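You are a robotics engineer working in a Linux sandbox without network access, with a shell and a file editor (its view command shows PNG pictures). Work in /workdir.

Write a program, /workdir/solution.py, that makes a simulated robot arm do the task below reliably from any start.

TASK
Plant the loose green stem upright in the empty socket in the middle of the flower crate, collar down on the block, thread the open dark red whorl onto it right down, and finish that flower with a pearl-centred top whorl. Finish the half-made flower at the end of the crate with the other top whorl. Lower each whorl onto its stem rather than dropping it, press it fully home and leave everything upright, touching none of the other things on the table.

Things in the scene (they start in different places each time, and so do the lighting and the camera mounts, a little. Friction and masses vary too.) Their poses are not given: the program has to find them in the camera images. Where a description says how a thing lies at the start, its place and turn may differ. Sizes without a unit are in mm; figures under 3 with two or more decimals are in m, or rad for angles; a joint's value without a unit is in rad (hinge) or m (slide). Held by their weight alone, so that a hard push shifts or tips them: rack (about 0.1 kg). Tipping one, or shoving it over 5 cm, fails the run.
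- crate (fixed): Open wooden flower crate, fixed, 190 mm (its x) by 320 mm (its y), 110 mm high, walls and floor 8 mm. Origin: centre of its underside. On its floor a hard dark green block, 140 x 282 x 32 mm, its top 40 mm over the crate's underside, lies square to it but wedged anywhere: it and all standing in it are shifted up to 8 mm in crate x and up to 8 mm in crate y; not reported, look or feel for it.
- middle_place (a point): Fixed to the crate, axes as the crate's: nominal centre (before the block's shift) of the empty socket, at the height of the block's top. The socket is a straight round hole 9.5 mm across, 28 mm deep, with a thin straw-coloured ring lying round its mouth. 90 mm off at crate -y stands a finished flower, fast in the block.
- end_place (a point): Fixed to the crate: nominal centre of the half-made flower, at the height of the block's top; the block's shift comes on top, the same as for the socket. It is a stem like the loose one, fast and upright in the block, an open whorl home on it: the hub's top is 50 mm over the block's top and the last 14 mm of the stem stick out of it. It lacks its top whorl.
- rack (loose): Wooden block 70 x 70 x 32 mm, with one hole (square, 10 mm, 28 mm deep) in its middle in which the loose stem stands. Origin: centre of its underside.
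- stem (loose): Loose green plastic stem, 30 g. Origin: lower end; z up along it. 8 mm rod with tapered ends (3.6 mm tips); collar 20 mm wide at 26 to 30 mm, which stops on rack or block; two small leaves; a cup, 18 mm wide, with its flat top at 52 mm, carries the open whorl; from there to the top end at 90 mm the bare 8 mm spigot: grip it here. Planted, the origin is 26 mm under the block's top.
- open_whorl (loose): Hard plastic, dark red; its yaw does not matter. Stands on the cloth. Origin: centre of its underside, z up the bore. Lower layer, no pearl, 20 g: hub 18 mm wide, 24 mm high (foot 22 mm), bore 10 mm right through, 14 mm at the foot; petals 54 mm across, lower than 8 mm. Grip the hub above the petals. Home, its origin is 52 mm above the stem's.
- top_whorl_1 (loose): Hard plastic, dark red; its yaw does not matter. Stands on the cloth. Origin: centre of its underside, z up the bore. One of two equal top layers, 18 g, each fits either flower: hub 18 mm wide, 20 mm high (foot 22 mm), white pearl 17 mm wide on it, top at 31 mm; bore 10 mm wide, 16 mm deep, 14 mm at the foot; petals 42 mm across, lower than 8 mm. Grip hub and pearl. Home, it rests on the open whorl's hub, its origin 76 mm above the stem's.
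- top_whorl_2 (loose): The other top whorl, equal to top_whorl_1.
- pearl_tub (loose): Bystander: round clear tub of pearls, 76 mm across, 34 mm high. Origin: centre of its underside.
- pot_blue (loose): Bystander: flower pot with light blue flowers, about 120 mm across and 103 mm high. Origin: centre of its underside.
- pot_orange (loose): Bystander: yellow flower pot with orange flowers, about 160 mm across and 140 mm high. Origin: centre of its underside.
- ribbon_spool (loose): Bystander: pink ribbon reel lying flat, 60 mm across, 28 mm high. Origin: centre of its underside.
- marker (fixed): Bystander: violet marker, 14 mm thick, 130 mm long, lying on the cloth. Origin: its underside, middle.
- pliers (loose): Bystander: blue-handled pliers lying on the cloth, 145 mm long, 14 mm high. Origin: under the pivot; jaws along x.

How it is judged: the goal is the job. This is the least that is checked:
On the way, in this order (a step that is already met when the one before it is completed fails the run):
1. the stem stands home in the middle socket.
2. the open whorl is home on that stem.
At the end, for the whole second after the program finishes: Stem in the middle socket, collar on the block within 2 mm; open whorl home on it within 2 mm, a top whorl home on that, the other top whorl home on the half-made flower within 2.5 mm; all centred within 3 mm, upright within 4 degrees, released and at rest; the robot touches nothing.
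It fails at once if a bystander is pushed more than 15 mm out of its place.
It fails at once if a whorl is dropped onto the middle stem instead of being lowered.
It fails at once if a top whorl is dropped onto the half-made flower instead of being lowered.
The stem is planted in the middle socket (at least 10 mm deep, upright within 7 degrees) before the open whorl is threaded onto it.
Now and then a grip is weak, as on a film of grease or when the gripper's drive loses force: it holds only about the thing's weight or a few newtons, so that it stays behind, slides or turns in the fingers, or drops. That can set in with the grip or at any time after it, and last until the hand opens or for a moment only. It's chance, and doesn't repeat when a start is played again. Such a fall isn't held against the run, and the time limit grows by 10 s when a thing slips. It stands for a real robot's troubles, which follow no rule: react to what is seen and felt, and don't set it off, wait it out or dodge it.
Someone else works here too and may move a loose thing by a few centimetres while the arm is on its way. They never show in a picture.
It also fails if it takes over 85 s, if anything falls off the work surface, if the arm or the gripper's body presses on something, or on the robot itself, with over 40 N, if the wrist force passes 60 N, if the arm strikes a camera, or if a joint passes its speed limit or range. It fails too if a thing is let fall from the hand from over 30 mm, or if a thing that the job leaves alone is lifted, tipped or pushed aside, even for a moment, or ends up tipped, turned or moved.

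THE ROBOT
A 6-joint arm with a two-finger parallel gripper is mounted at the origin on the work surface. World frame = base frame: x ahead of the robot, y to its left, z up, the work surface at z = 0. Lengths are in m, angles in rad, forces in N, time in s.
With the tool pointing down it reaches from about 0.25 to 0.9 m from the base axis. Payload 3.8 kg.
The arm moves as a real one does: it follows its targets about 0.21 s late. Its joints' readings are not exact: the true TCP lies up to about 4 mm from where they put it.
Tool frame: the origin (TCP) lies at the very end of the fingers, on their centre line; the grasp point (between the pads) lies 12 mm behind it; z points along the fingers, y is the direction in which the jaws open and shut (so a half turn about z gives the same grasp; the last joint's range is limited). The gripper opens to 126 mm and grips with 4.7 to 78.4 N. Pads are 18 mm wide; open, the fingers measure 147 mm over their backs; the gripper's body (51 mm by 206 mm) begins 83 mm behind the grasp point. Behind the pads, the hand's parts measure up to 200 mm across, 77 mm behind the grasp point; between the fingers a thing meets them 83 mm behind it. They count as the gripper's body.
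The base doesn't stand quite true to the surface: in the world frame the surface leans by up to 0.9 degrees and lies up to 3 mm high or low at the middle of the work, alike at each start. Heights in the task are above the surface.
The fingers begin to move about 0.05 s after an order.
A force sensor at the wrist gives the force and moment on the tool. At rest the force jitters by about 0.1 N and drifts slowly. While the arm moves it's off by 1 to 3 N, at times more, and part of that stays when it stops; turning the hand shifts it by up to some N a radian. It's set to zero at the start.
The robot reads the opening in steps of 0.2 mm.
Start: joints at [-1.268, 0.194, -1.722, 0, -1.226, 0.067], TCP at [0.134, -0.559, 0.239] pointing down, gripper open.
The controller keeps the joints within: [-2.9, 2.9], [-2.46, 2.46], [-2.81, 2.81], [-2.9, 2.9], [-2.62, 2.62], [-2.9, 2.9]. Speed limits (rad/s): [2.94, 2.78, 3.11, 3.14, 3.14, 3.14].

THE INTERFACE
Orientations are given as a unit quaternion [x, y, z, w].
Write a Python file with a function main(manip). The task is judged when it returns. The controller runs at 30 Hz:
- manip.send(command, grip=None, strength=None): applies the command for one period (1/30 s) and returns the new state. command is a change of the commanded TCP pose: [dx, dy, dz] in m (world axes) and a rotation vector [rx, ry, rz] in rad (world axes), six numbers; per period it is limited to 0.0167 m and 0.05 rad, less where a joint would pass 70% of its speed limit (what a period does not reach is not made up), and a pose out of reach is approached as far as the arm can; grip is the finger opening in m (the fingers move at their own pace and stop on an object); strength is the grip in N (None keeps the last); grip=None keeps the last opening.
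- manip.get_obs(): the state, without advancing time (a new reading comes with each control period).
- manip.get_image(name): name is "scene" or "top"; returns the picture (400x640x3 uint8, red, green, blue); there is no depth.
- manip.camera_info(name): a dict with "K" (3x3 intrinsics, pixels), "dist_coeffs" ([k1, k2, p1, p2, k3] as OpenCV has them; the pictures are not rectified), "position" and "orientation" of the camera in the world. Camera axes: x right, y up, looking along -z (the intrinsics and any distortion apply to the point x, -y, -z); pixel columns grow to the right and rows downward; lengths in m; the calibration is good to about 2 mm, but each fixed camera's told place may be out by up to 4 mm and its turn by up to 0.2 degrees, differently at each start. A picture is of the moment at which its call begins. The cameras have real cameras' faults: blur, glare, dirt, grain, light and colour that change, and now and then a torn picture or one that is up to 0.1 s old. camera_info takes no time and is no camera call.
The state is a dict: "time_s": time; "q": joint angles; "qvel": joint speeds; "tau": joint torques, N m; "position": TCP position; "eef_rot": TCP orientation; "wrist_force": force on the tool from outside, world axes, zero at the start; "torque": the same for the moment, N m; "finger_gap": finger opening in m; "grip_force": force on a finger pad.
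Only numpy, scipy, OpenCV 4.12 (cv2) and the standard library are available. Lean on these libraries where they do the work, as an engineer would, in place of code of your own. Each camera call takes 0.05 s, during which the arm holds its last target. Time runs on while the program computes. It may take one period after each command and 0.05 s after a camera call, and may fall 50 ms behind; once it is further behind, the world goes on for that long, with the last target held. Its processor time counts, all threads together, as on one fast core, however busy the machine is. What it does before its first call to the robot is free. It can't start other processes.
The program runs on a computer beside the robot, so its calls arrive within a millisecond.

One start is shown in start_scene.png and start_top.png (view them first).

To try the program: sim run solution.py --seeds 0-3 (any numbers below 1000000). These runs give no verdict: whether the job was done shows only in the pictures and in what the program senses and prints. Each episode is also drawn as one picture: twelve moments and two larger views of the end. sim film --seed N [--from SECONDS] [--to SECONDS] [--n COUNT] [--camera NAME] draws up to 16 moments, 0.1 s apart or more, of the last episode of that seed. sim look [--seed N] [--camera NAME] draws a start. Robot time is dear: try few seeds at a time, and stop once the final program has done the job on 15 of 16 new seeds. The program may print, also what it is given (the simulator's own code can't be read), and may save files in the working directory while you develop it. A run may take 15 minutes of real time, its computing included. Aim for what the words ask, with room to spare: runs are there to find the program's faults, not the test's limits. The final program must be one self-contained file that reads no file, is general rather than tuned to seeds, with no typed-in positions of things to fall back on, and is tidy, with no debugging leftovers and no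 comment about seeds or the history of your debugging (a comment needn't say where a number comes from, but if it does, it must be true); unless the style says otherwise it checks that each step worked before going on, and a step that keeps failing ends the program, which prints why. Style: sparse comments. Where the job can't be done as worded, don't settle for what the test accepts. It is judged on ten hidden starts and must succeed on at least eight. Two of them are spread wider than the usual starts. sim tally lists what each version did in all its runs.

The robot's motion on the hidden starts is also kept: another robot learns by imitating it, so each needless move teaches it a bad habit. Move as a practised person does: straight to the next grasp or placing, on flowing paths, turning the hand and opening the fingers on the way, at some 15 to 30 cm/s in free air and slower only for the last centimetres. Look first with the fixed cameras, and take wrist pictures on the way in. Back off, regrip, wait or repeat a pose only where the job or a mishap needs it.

View /workdir/start_scene.png

View /workdir/start_top.png

```bash
cd /workdir; ls -la; sim --help; sim run --help; sim look --help; sim film --help; nproc; python3 -c "import cv2,scipy,numpy;print(cv2.__version__,scipy.__version__,numpy.__version__)"; python3 -c "import matplotlib"
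```

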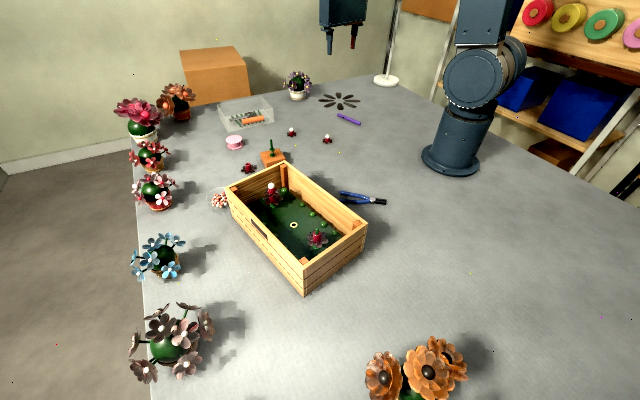

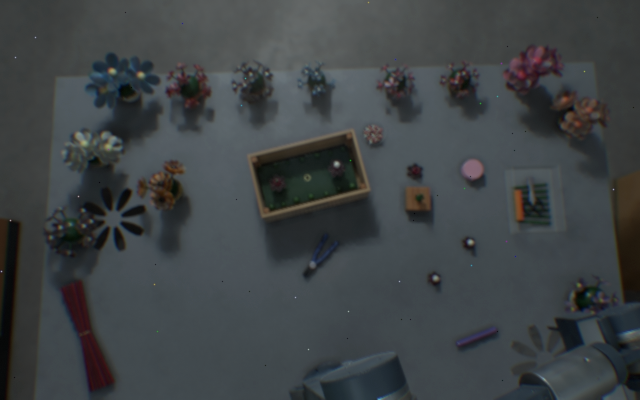

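```text
total 632
drwxr-xr-x  3 agent agent   4096 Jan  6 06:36 .
drwxr-xr-x 23 root  root    4096 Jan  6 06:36 ..
drwxr-xr-x  2 agent agent   4096 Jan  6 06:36 pics
-rw-r--r--  1 agent agent 388825 Jan  1  1970 start_scene.png
-rw-r--r--  1 agent agent 243119 Jan  1  1970 start_top.png
usage: sim [-h] {run,look,film,tally} ...

positional arguments:
  {run,look,film,tally}

options:
  -h, --help            show this help message and exit
usage: sim run [-h] [--seeds SEEDS] [--film] program

positional arguments:
  program

options:
  -h, --help     show this help message and exit
  --seeds SEEDS
  --film
usage: sim look [-h] [--seed SEED] [--camera CAMERA]

options:
  -h, --help       show this help message and exit
  --seed SEED
  --camera CAMERA
usage: sim film [-h] [--seed SEED] [--from START] [--to STOP] [--n N]
                [--camera CAMERA]

options:
  -h, --help       show this help message and exit
  --seed SEED
  --from START
  --to STOP
  --n N
  --camera CAMERA
4
4.12.0 1.16.1 2.3.5
Traceback (most recent call last):
  File "<string>", line 1, in <module>
    import matplotlib
ModuleNotFoundError: No module named 'matplotlib'
```

```bash
cd /workdir; ls pics; for s in 0 1; do sim look --seed $s; done; sim look --seed 0 --camera top; ls -la pics; sim tally
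```

```text
picture: /workdir/pics/look_1.png
picture: /workdir/pics/look_2.png
picture: /workdir/pics/look_3.png
total 1132
drwxr-xr-x 2 agent agent   4096 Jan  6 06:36 .
drwxr-xr-x 3 agent agent   4096 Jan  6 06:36 ..
-rw-r--r-- 1 agent agent 567193 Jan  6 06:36 look_1.png
-rw-r--r-- 1 agent agent 322328 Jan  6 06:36 look_2.png
-rw-r--r-- 1 agent agent 257583 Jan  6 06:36 look_3.png
no runs yet
```

View /workdir/pics/look_1.png

View /workdir/pics/look_2.png

View /workdir/pics/look_3.png

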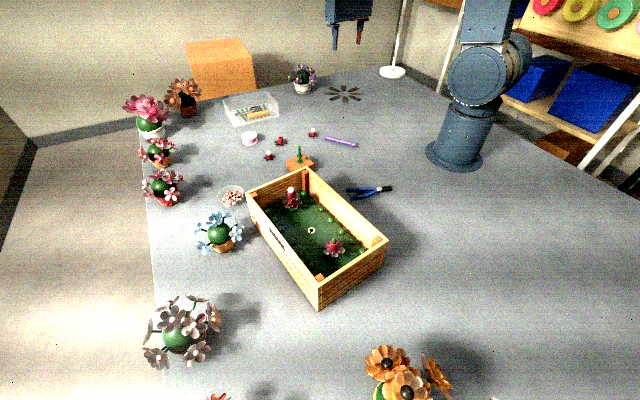

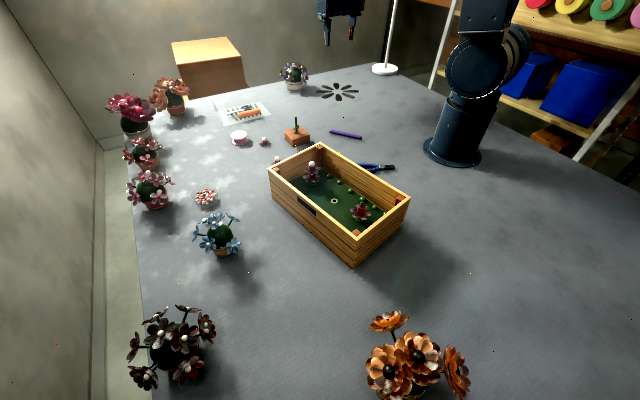

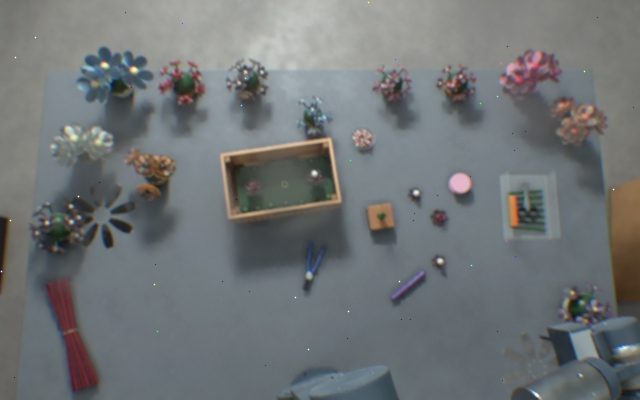

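```bash
cd /workdir; mkdir -p data dev; cat > dev/cap.py <<'E'
import numpy as np, time, pickle
def main(manip):
    o=manip.get_obs(); print(o)
    d={'info':{n:manip.camera_info(n) for n in('scene','top')},'scene':[],'top':[],'obs':o}
    print(d['info'])
    for i in range(8):
        for n in('scene','top'): d[n].append(manip.get_image(n))
    print(manip.get_obs()['time_s'])
    name='data/c_%d.pkl'%int(time.time()*1000); print(name)
    pickle.dump(d,open(name,'wb'))
E
time sim run dev/cap.py --seeds 0-1; ls data pics
```

```text
seed 0: ran (2.1 s)
  peaks (forces smoothed over 0.04 s; joint_speed as a share of its limit): {'wrist_N': 0.02, 'joint_speed': 0.0}
  printed:
    {'time_s': 0.0, 'q': array([-1.26782935e+00,  1.94204198e-01, -1.72379074e+00,  7.87113476e-05,
           -1.22570048e+00,  6.71479468e-02]), 'qvel': array([ 6.04116834e-04, -4.67446983e-04, -1.17054611e-03, -5.38227910e-04,
           -1.55774714e-03, -7.99554791e-05]), 'tau': array([ 5.12147041e-01, -3.41947723e+01,  2.34886033e+01, -8.48055727e-01,
           -5.15936472e-03,  9.43850169e-03]), 'position': array([ 0.13409801, -0.55834737,  0.23743147]), 'eef_rot': array([ 7.85370007e-01, -6.19025723e-01, -8.46626395e-04, -6.24498425e-04]), 'wrist_force': array([0., 0., 0.]), 'torque': array([-4.26964389e-05, -6.00752536e-04,  3.63401457e-04]), 'grip_force': 0.0, 'finger_gap': 0.126225}
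    {'scene': {'K': array([[275.22222222,   0.        , 319.5       ],
           [  0.        , 275.22222222, 199.5       ],
           [  0.        ,   0.        ,   1.        ]]), 'dist_coeffs': array([-0.0033,  0.0014,  0.    ,  0.    ,  0.    ]), 'position': array([0.81811629, 0.50506946, 0.58883892]), 'orientation': array([0.09973351, 0.37271634, 0.89701756, 0.21562756])}, 'top': {'K': array([[509.64444444,   0.        , 318.7       ],
           [  0.        , 509.28888889, 203.67777778],
           [  0.        ,   0.        ,   1.        ]]), 'dist_coeffs': array([0., 0., 0., 0., 0.]), 'position': array([0.32332699, 0.01283851, 1.5252273 ]), 'orientation': array([-0.05650684,  0.05968246,  0.70665319, -0.70277042])}}
    0.8
    data/c_1799217413639.pkl
seed 1: ran (2.1 s)
  peaks (forces smoothed over 0.04 s; joint_speed as a share of its limit): {'wrist_N': 0.02, 'joint_speed': 0.0}
  printed:
    {'time_s': 0.0, 'q': array([-1.26780517e+00,  1.94226361e-01, -1.72382446e+00,  5.46399984e-05,
           -1.22569365e+00,  6.72119117e-02]), 'qvel': array([-3.36038494e-04,  1.95296955e-04, -9.70027188e-04, -2.89816381e-05,
            1.05841168e-03,  1.10630464e-03]), 'tau': array([ 5.17266329e-01, -3.42257287e+01,  2.35002873e+01, -8.44549890e-01,
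            2.09273892e-02,  2.19793580e-02]), 'position': array([ 0.13409909, -0.5583308 ,  0.23740366]), 'eef_rot': array([ 7.85360201e-01, -6.19038122e-01, -8.73289376e-04, -6.28974056e-04]), 'wrist_force': array([0., 0., 0.]), 'torque': array([0.00696306, 0.00464177, 0.00262376]), 'grip_force': 0.0, 'finger_gap': 0.126225}
    {'scene': {'K': array([[275.22222222,   0.        , 319.5       ],
           [  0.        , 275.22222222, 199.5       ],
           [  0.        ,   0.        ,   1.        ]]), 'dist_coeffs': array([-0.0033,  0.0014,  0.    ,  0.    ,  0.    ]), 'position': array([0.81951238, 0.48296409, 0.5524205 ]), 'orientation': array([0.10594086, 0.37414668, 0.89190179, 0.23087225])}, 'top': {'K': array([[509.64444444,   0.        , 318.7       ],
           [  0.        , 509.28888889, 203.67777778],
           [  0.        ,   0.        ,   1.        ]]), 'dist_coeffs': array([0., 0., 0., 0., 0.]), 'position': array([0.3086266 , 0.02272313, 1.54806274]), 'orientation': array([-0.05996878,  0.06049627,  0.71156154, -0.69744112])}}
    0.8
    data/c_1799217413429.pkl
2 run
data:
c_1799217413429.pkl
c_1799217413639.pkl

pics:
look_1.png
look_2.png
look_3.png

real	0m9.411s
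user	0m0.026s
sys	0m0.005s
```

```bash
cd /workdir; mv data/c_1799217413639.pkl data/s0.pkl; mv data/c_1799217413429.pkl data/s1.pkl
sim run dev/cap.py --seeds 2-13 > dev/cap.log; python3 - <<'E'
import re,os
t=open('dev/cap.log').read()
for s,f in re.findall(r'seed (\d+):.*?(data/c_\d+.pkl)',t,re.S): os.rename(f,f'data/s{s}.pkl')
E
ls data
cat > dev/m.py <<'E'
import pickle,numpy as np,cv2
for cam,box in (('top',(180,80,560,360)),('scene',(150,80,450,320))):
  ims=[]
  for s in range(14):
    d=pickle.load(open(f'data/s{s}.pkl','rb'))
    im=np.median(d[cam],0).astype(np.uint8)[box[1]:box[3],box[0]:box[2],::-1]
    im=cv2.resize(im,(500,390),interpolation=cv2.INTER_CUBIC); cv2.putText(im,str(s),(5,20),0,.7,(0,255,255),2);ims.append(im)
  ims+= [ims[0]*0]*2
  cv2.imwrite(f'dev/m_{cam}.png',np.vstack([np.hstack(ims[i:i+4]) for i in range(0,16,4)]))
E
python3 dev/m.py
```

View /workdir/dev/m_top.png

View /workdir/dev/m_scene.png

```text
s0.pkl
s1.pkl
s10.pkl
s11.pkl
s12.pkl
s13.pkl
s2.pkl
s3.pkl
s4.pkl
s5.pkl
s6.pkl
s7.pkl
s8.pkl
s9.pkl
```

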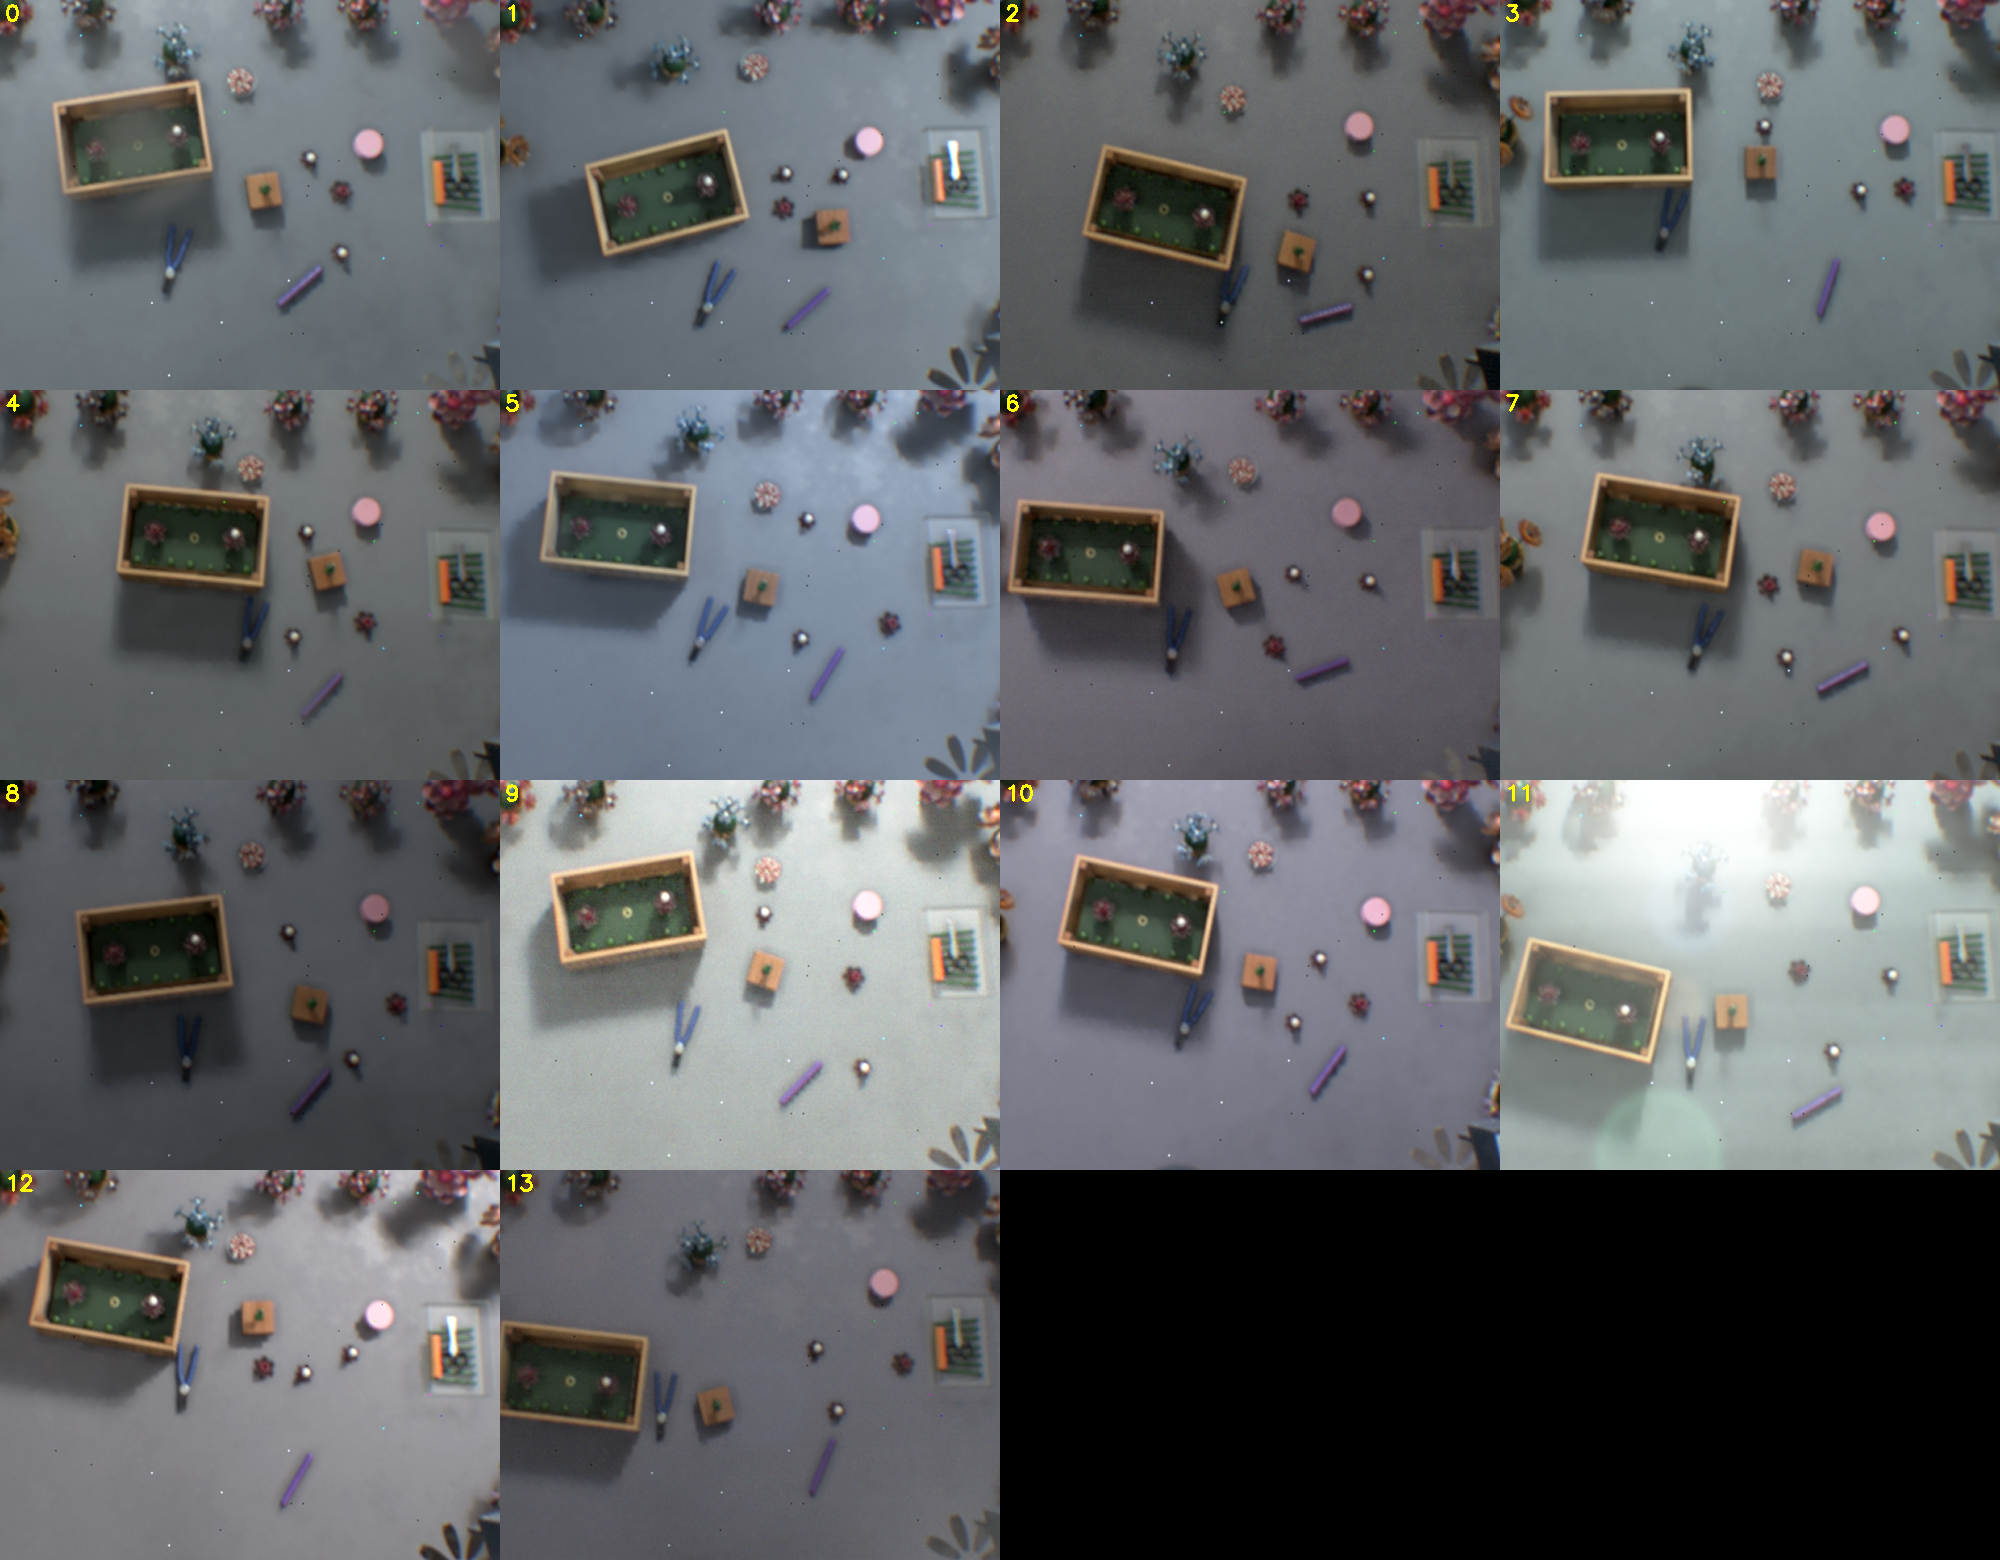

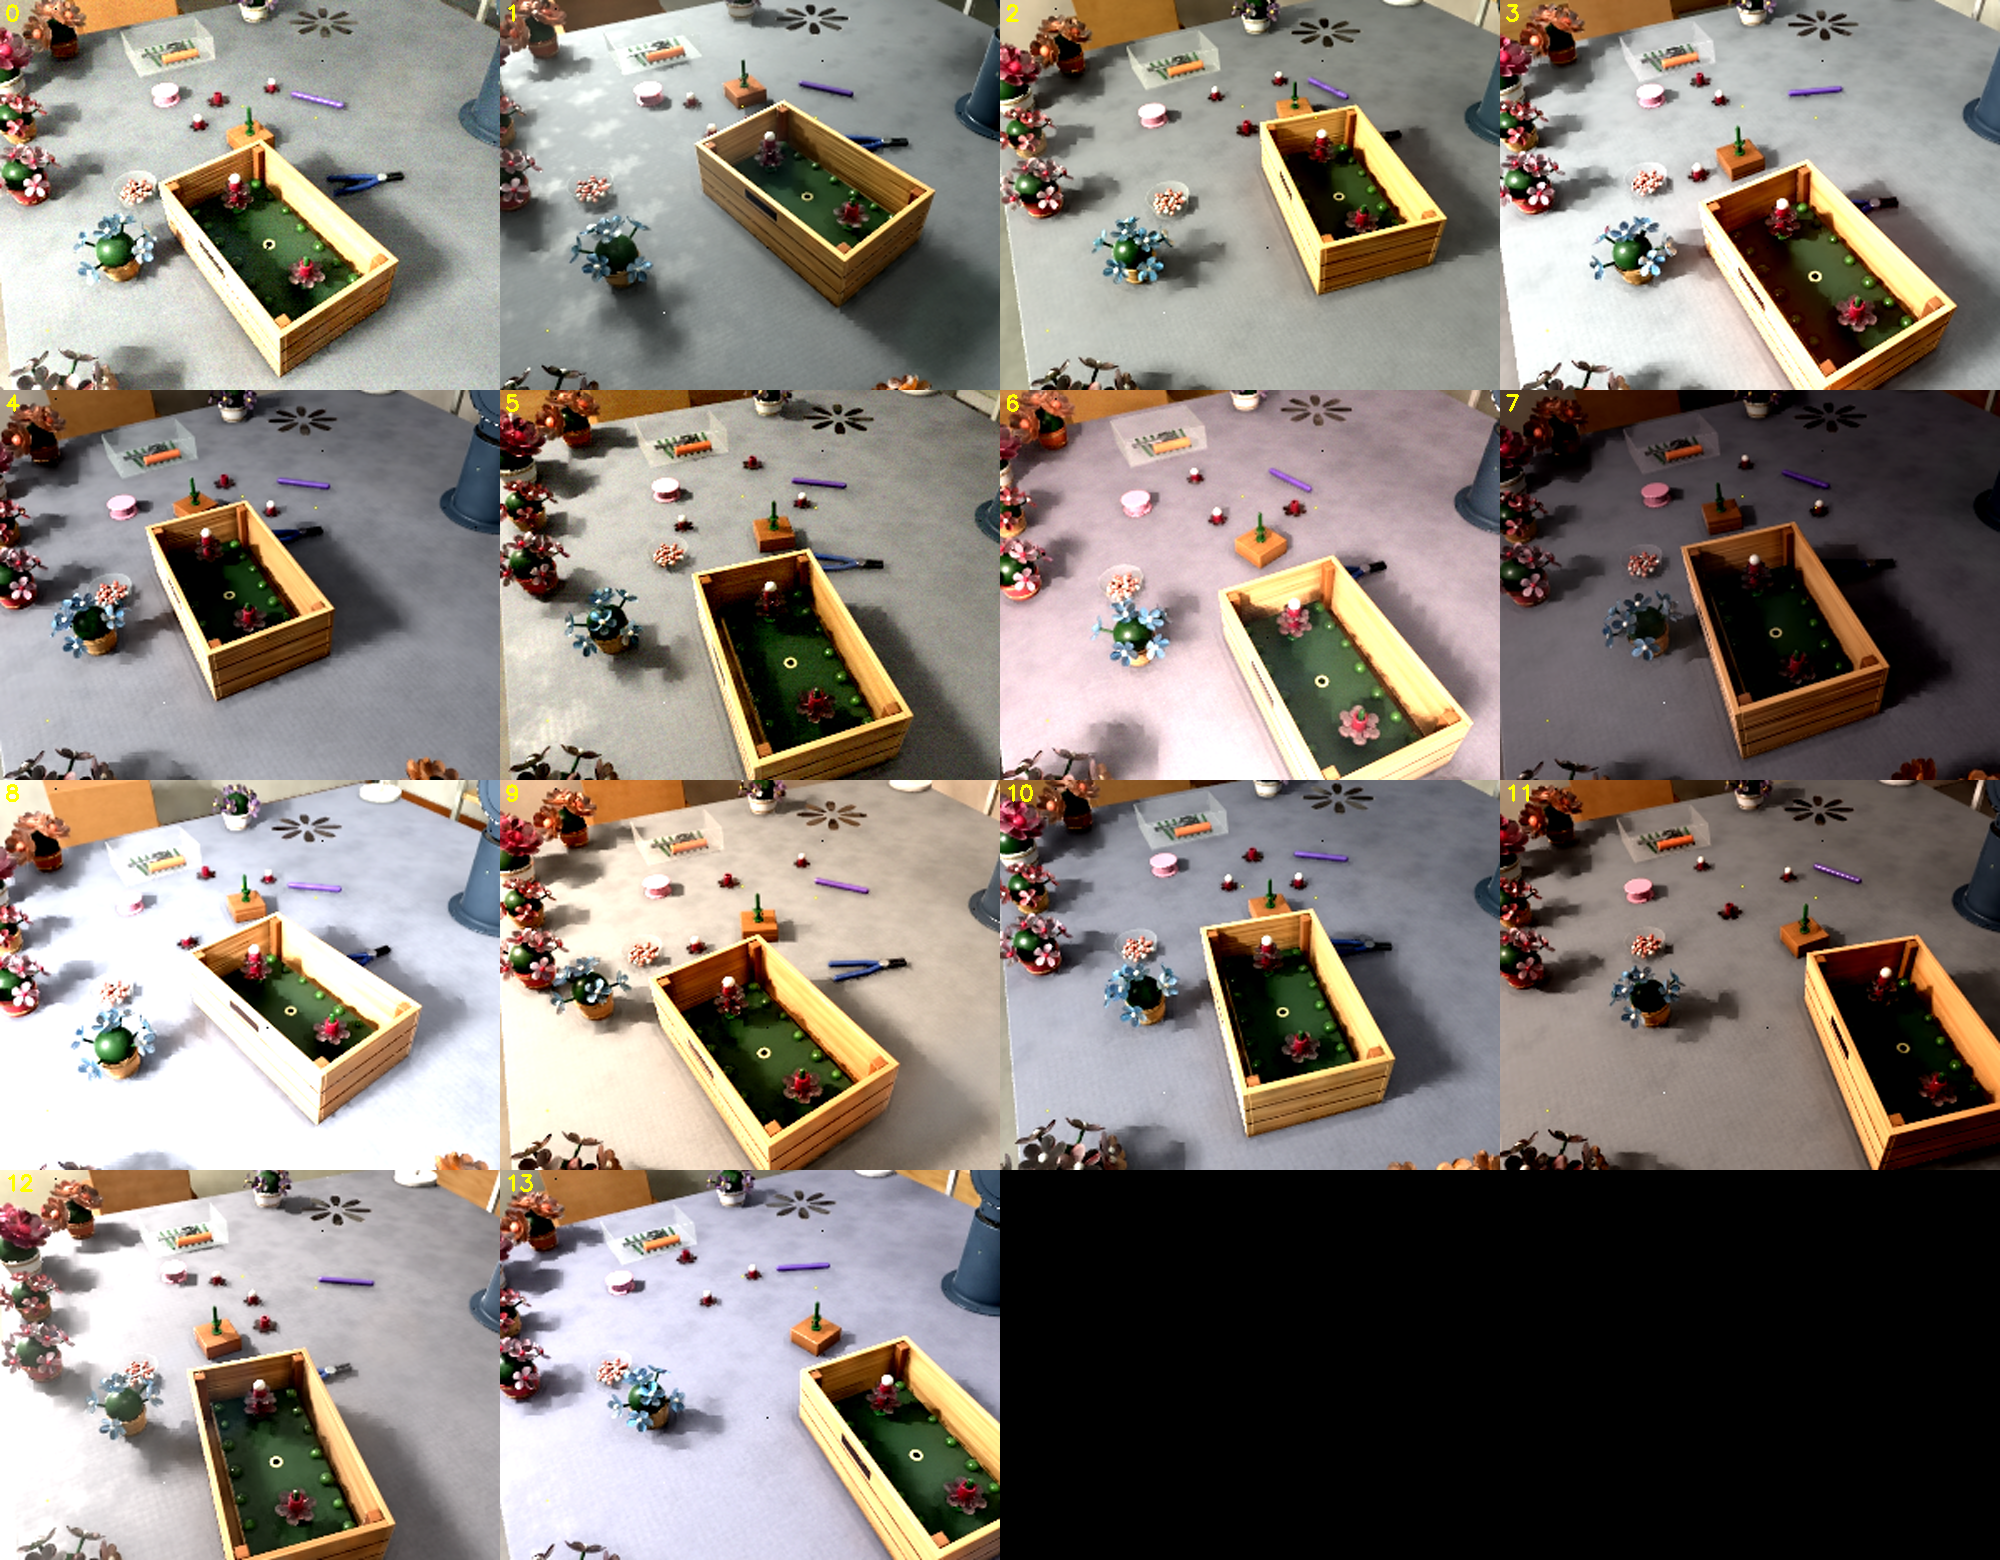

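```bash
cd /workdir; cat > dev/z.py <<'E'
import pickle,numpy as np,cv2
def cr(s,cam,box,k=5,one=False):
    d=pickle.load(open(f'data/s{s}.pkl','rb'))
    im=(d[cam][0] if one else np.median(d[cam],0).astype(np.uint8))[box[1]:box[3],box[0]:box[2],::-1]
    return cv2.resize(im,None,fx=k,fy=k,interpolation=cv2.INTER_CUBIC)
cv2.imwrite('dev/z.png',np.vstack([np.hstack([cr(0,'top',(280,150,470,290)),cr(6,'scene',(230,110,420,300))[:700]]),np.hstack([cr(11,'top',(300,190,490,330),one=True),cr(0,'scene',(230,120,420,260),one=True)])]))
for s in range(14):
    d=pickle.load(open(f'data/s{s}.pkl','rb'))
    print(s,[(np.round(np.array(d[c])[:,100:300,200:500].mean((1,2,3)),0).tolist(), np.array(d[c])[:,100:300,200:500].std(0).mean().round(1)) for c in ('top','scene')])
E
python3 dev/z.py
```

View /workdir/dev/z.png

```text
0 [([113.0, 113.0, 113.0, 113.0, 113.0, 113.0, 113.0, 113.0], np.float64(0.3)), ([154.0, 153.0, 154.0, 155.0, 155.0, 154.0, 153.0, 154.0], np.float64(17.8))]
1 [([109.0, 109.0, 109.0, 109.0, 109.0, 109.0, 109.0, 109.0], np.float64(0.4)), ([116.0, 116.0, 116.0, 115.0, 115.0, 116.0, 116.0, 116.0], np.float64(4.1))]
2 [([86.0, 87.0, 86.0, 85.0, 85.0, 86.0, 86.0, 86.0], np.float64(3.9)), ([131.0, 131.0, 131.0, 131.0, 131.0, 131.0, 131.0, 131.0], np.float64(3.2))]
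3 [([111.0, 111.0, 111.0, 112.0, 112.0, 111.0, 111.0, 111.0], np.float64(1.1)), ([153.0, 153.0, 153.0, 153.0, 153.0, 153.0, 153.0, 153.0], np.float64(3.8))]
4 [([93.0, 94.0, 93.0, 92.0, 91.0, 92.0, 93.0, 93.0], np.float64(3.6)), ([117.0, 117.0, 118.0, 118.0, 118.0, 118.0, 117.0, 118.0], np.float64(7.8))]
5 [([125.0, 125.0, 125.0, 125.0, 125.0, 125.0, 125.0, 125.0], np.float64(0.3)), ([123.0, 122.0, 122.0, 122.0, 122.0, 122.0, 122.0, 122.0], np.float64(9.4))]
6 [([89.0, 89.0, 89.0, 90.0, 90.0, 90.0, 89.0, 89.0], np.float64(4.2)), ([170.0, 169.0, 170.0, 169.0, 170.0, 170.0, 170.0, 170.0], np.float64(4.9))]
7 [([106.0, 106.0, 106.0, 106.0, 106.0, 106.0, 106.0, 106.0], np.float64(0.7)), ([51.0, 51.0, 51.0, 51.0, 51.0, 51.0, 51.0, 51.0], np.float64(1.0))]
8 [([69.0, 67.0, 66.0, 66.0, 68.0, 69.0, 68.0, 66.0], np.float64(4.2)), ([202.0, 202.0, 202.0, 202.0, 202.0, 202.0, 202.0, 202.0], np.float64(0.2))]
9 [([168.0, 168.0, 168.0, 169.0, 168.0, 168.0, 168.0, 168.0], np.float64(5.9)), ([158.0, 158.0, 158.0, 158.0, 158.0, 158.0, 158.0, 158.0], np.float64(1.9))]
10 [([123.0, 123.0, 123.0, 123.0, 123.0, 123.0, 123.0, 123.0], np.float64(1.1)), ([122.0, 122.0, 122.0, 122.0, 122.0, 122.0, 122.0, 122.0], np.float64(1.6))]
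11 [([182.0, 181.0, 188.0, 197.0, 194.0, 184.0, 180.0, 185.0], np.float64(19.7)), ([92.0, 92.0, 92.0, 92.0, 92.0, 92.0, 92.0, 92.0], np.float64(0.2))]
12 [([128.0, 128.0, 128.0, 128.0, 128.0, 128.0, 128.0, 128.0], np.float64(1.2)), ([155.0, 155.0, 155.0, 155.0, 155.0, 155.0, 155.0, 155.0], np.float64(1.5))]
13 [([94.0, 94.0, 94.0, 94.0, 94.0, 94.0, 94.0, 94.0], np.float64(3.2)), ([171.0, 171.0, 171.0, 171.0, 171.0, 171.0, 171.0, 171.0], np.float64(2.1))]
```

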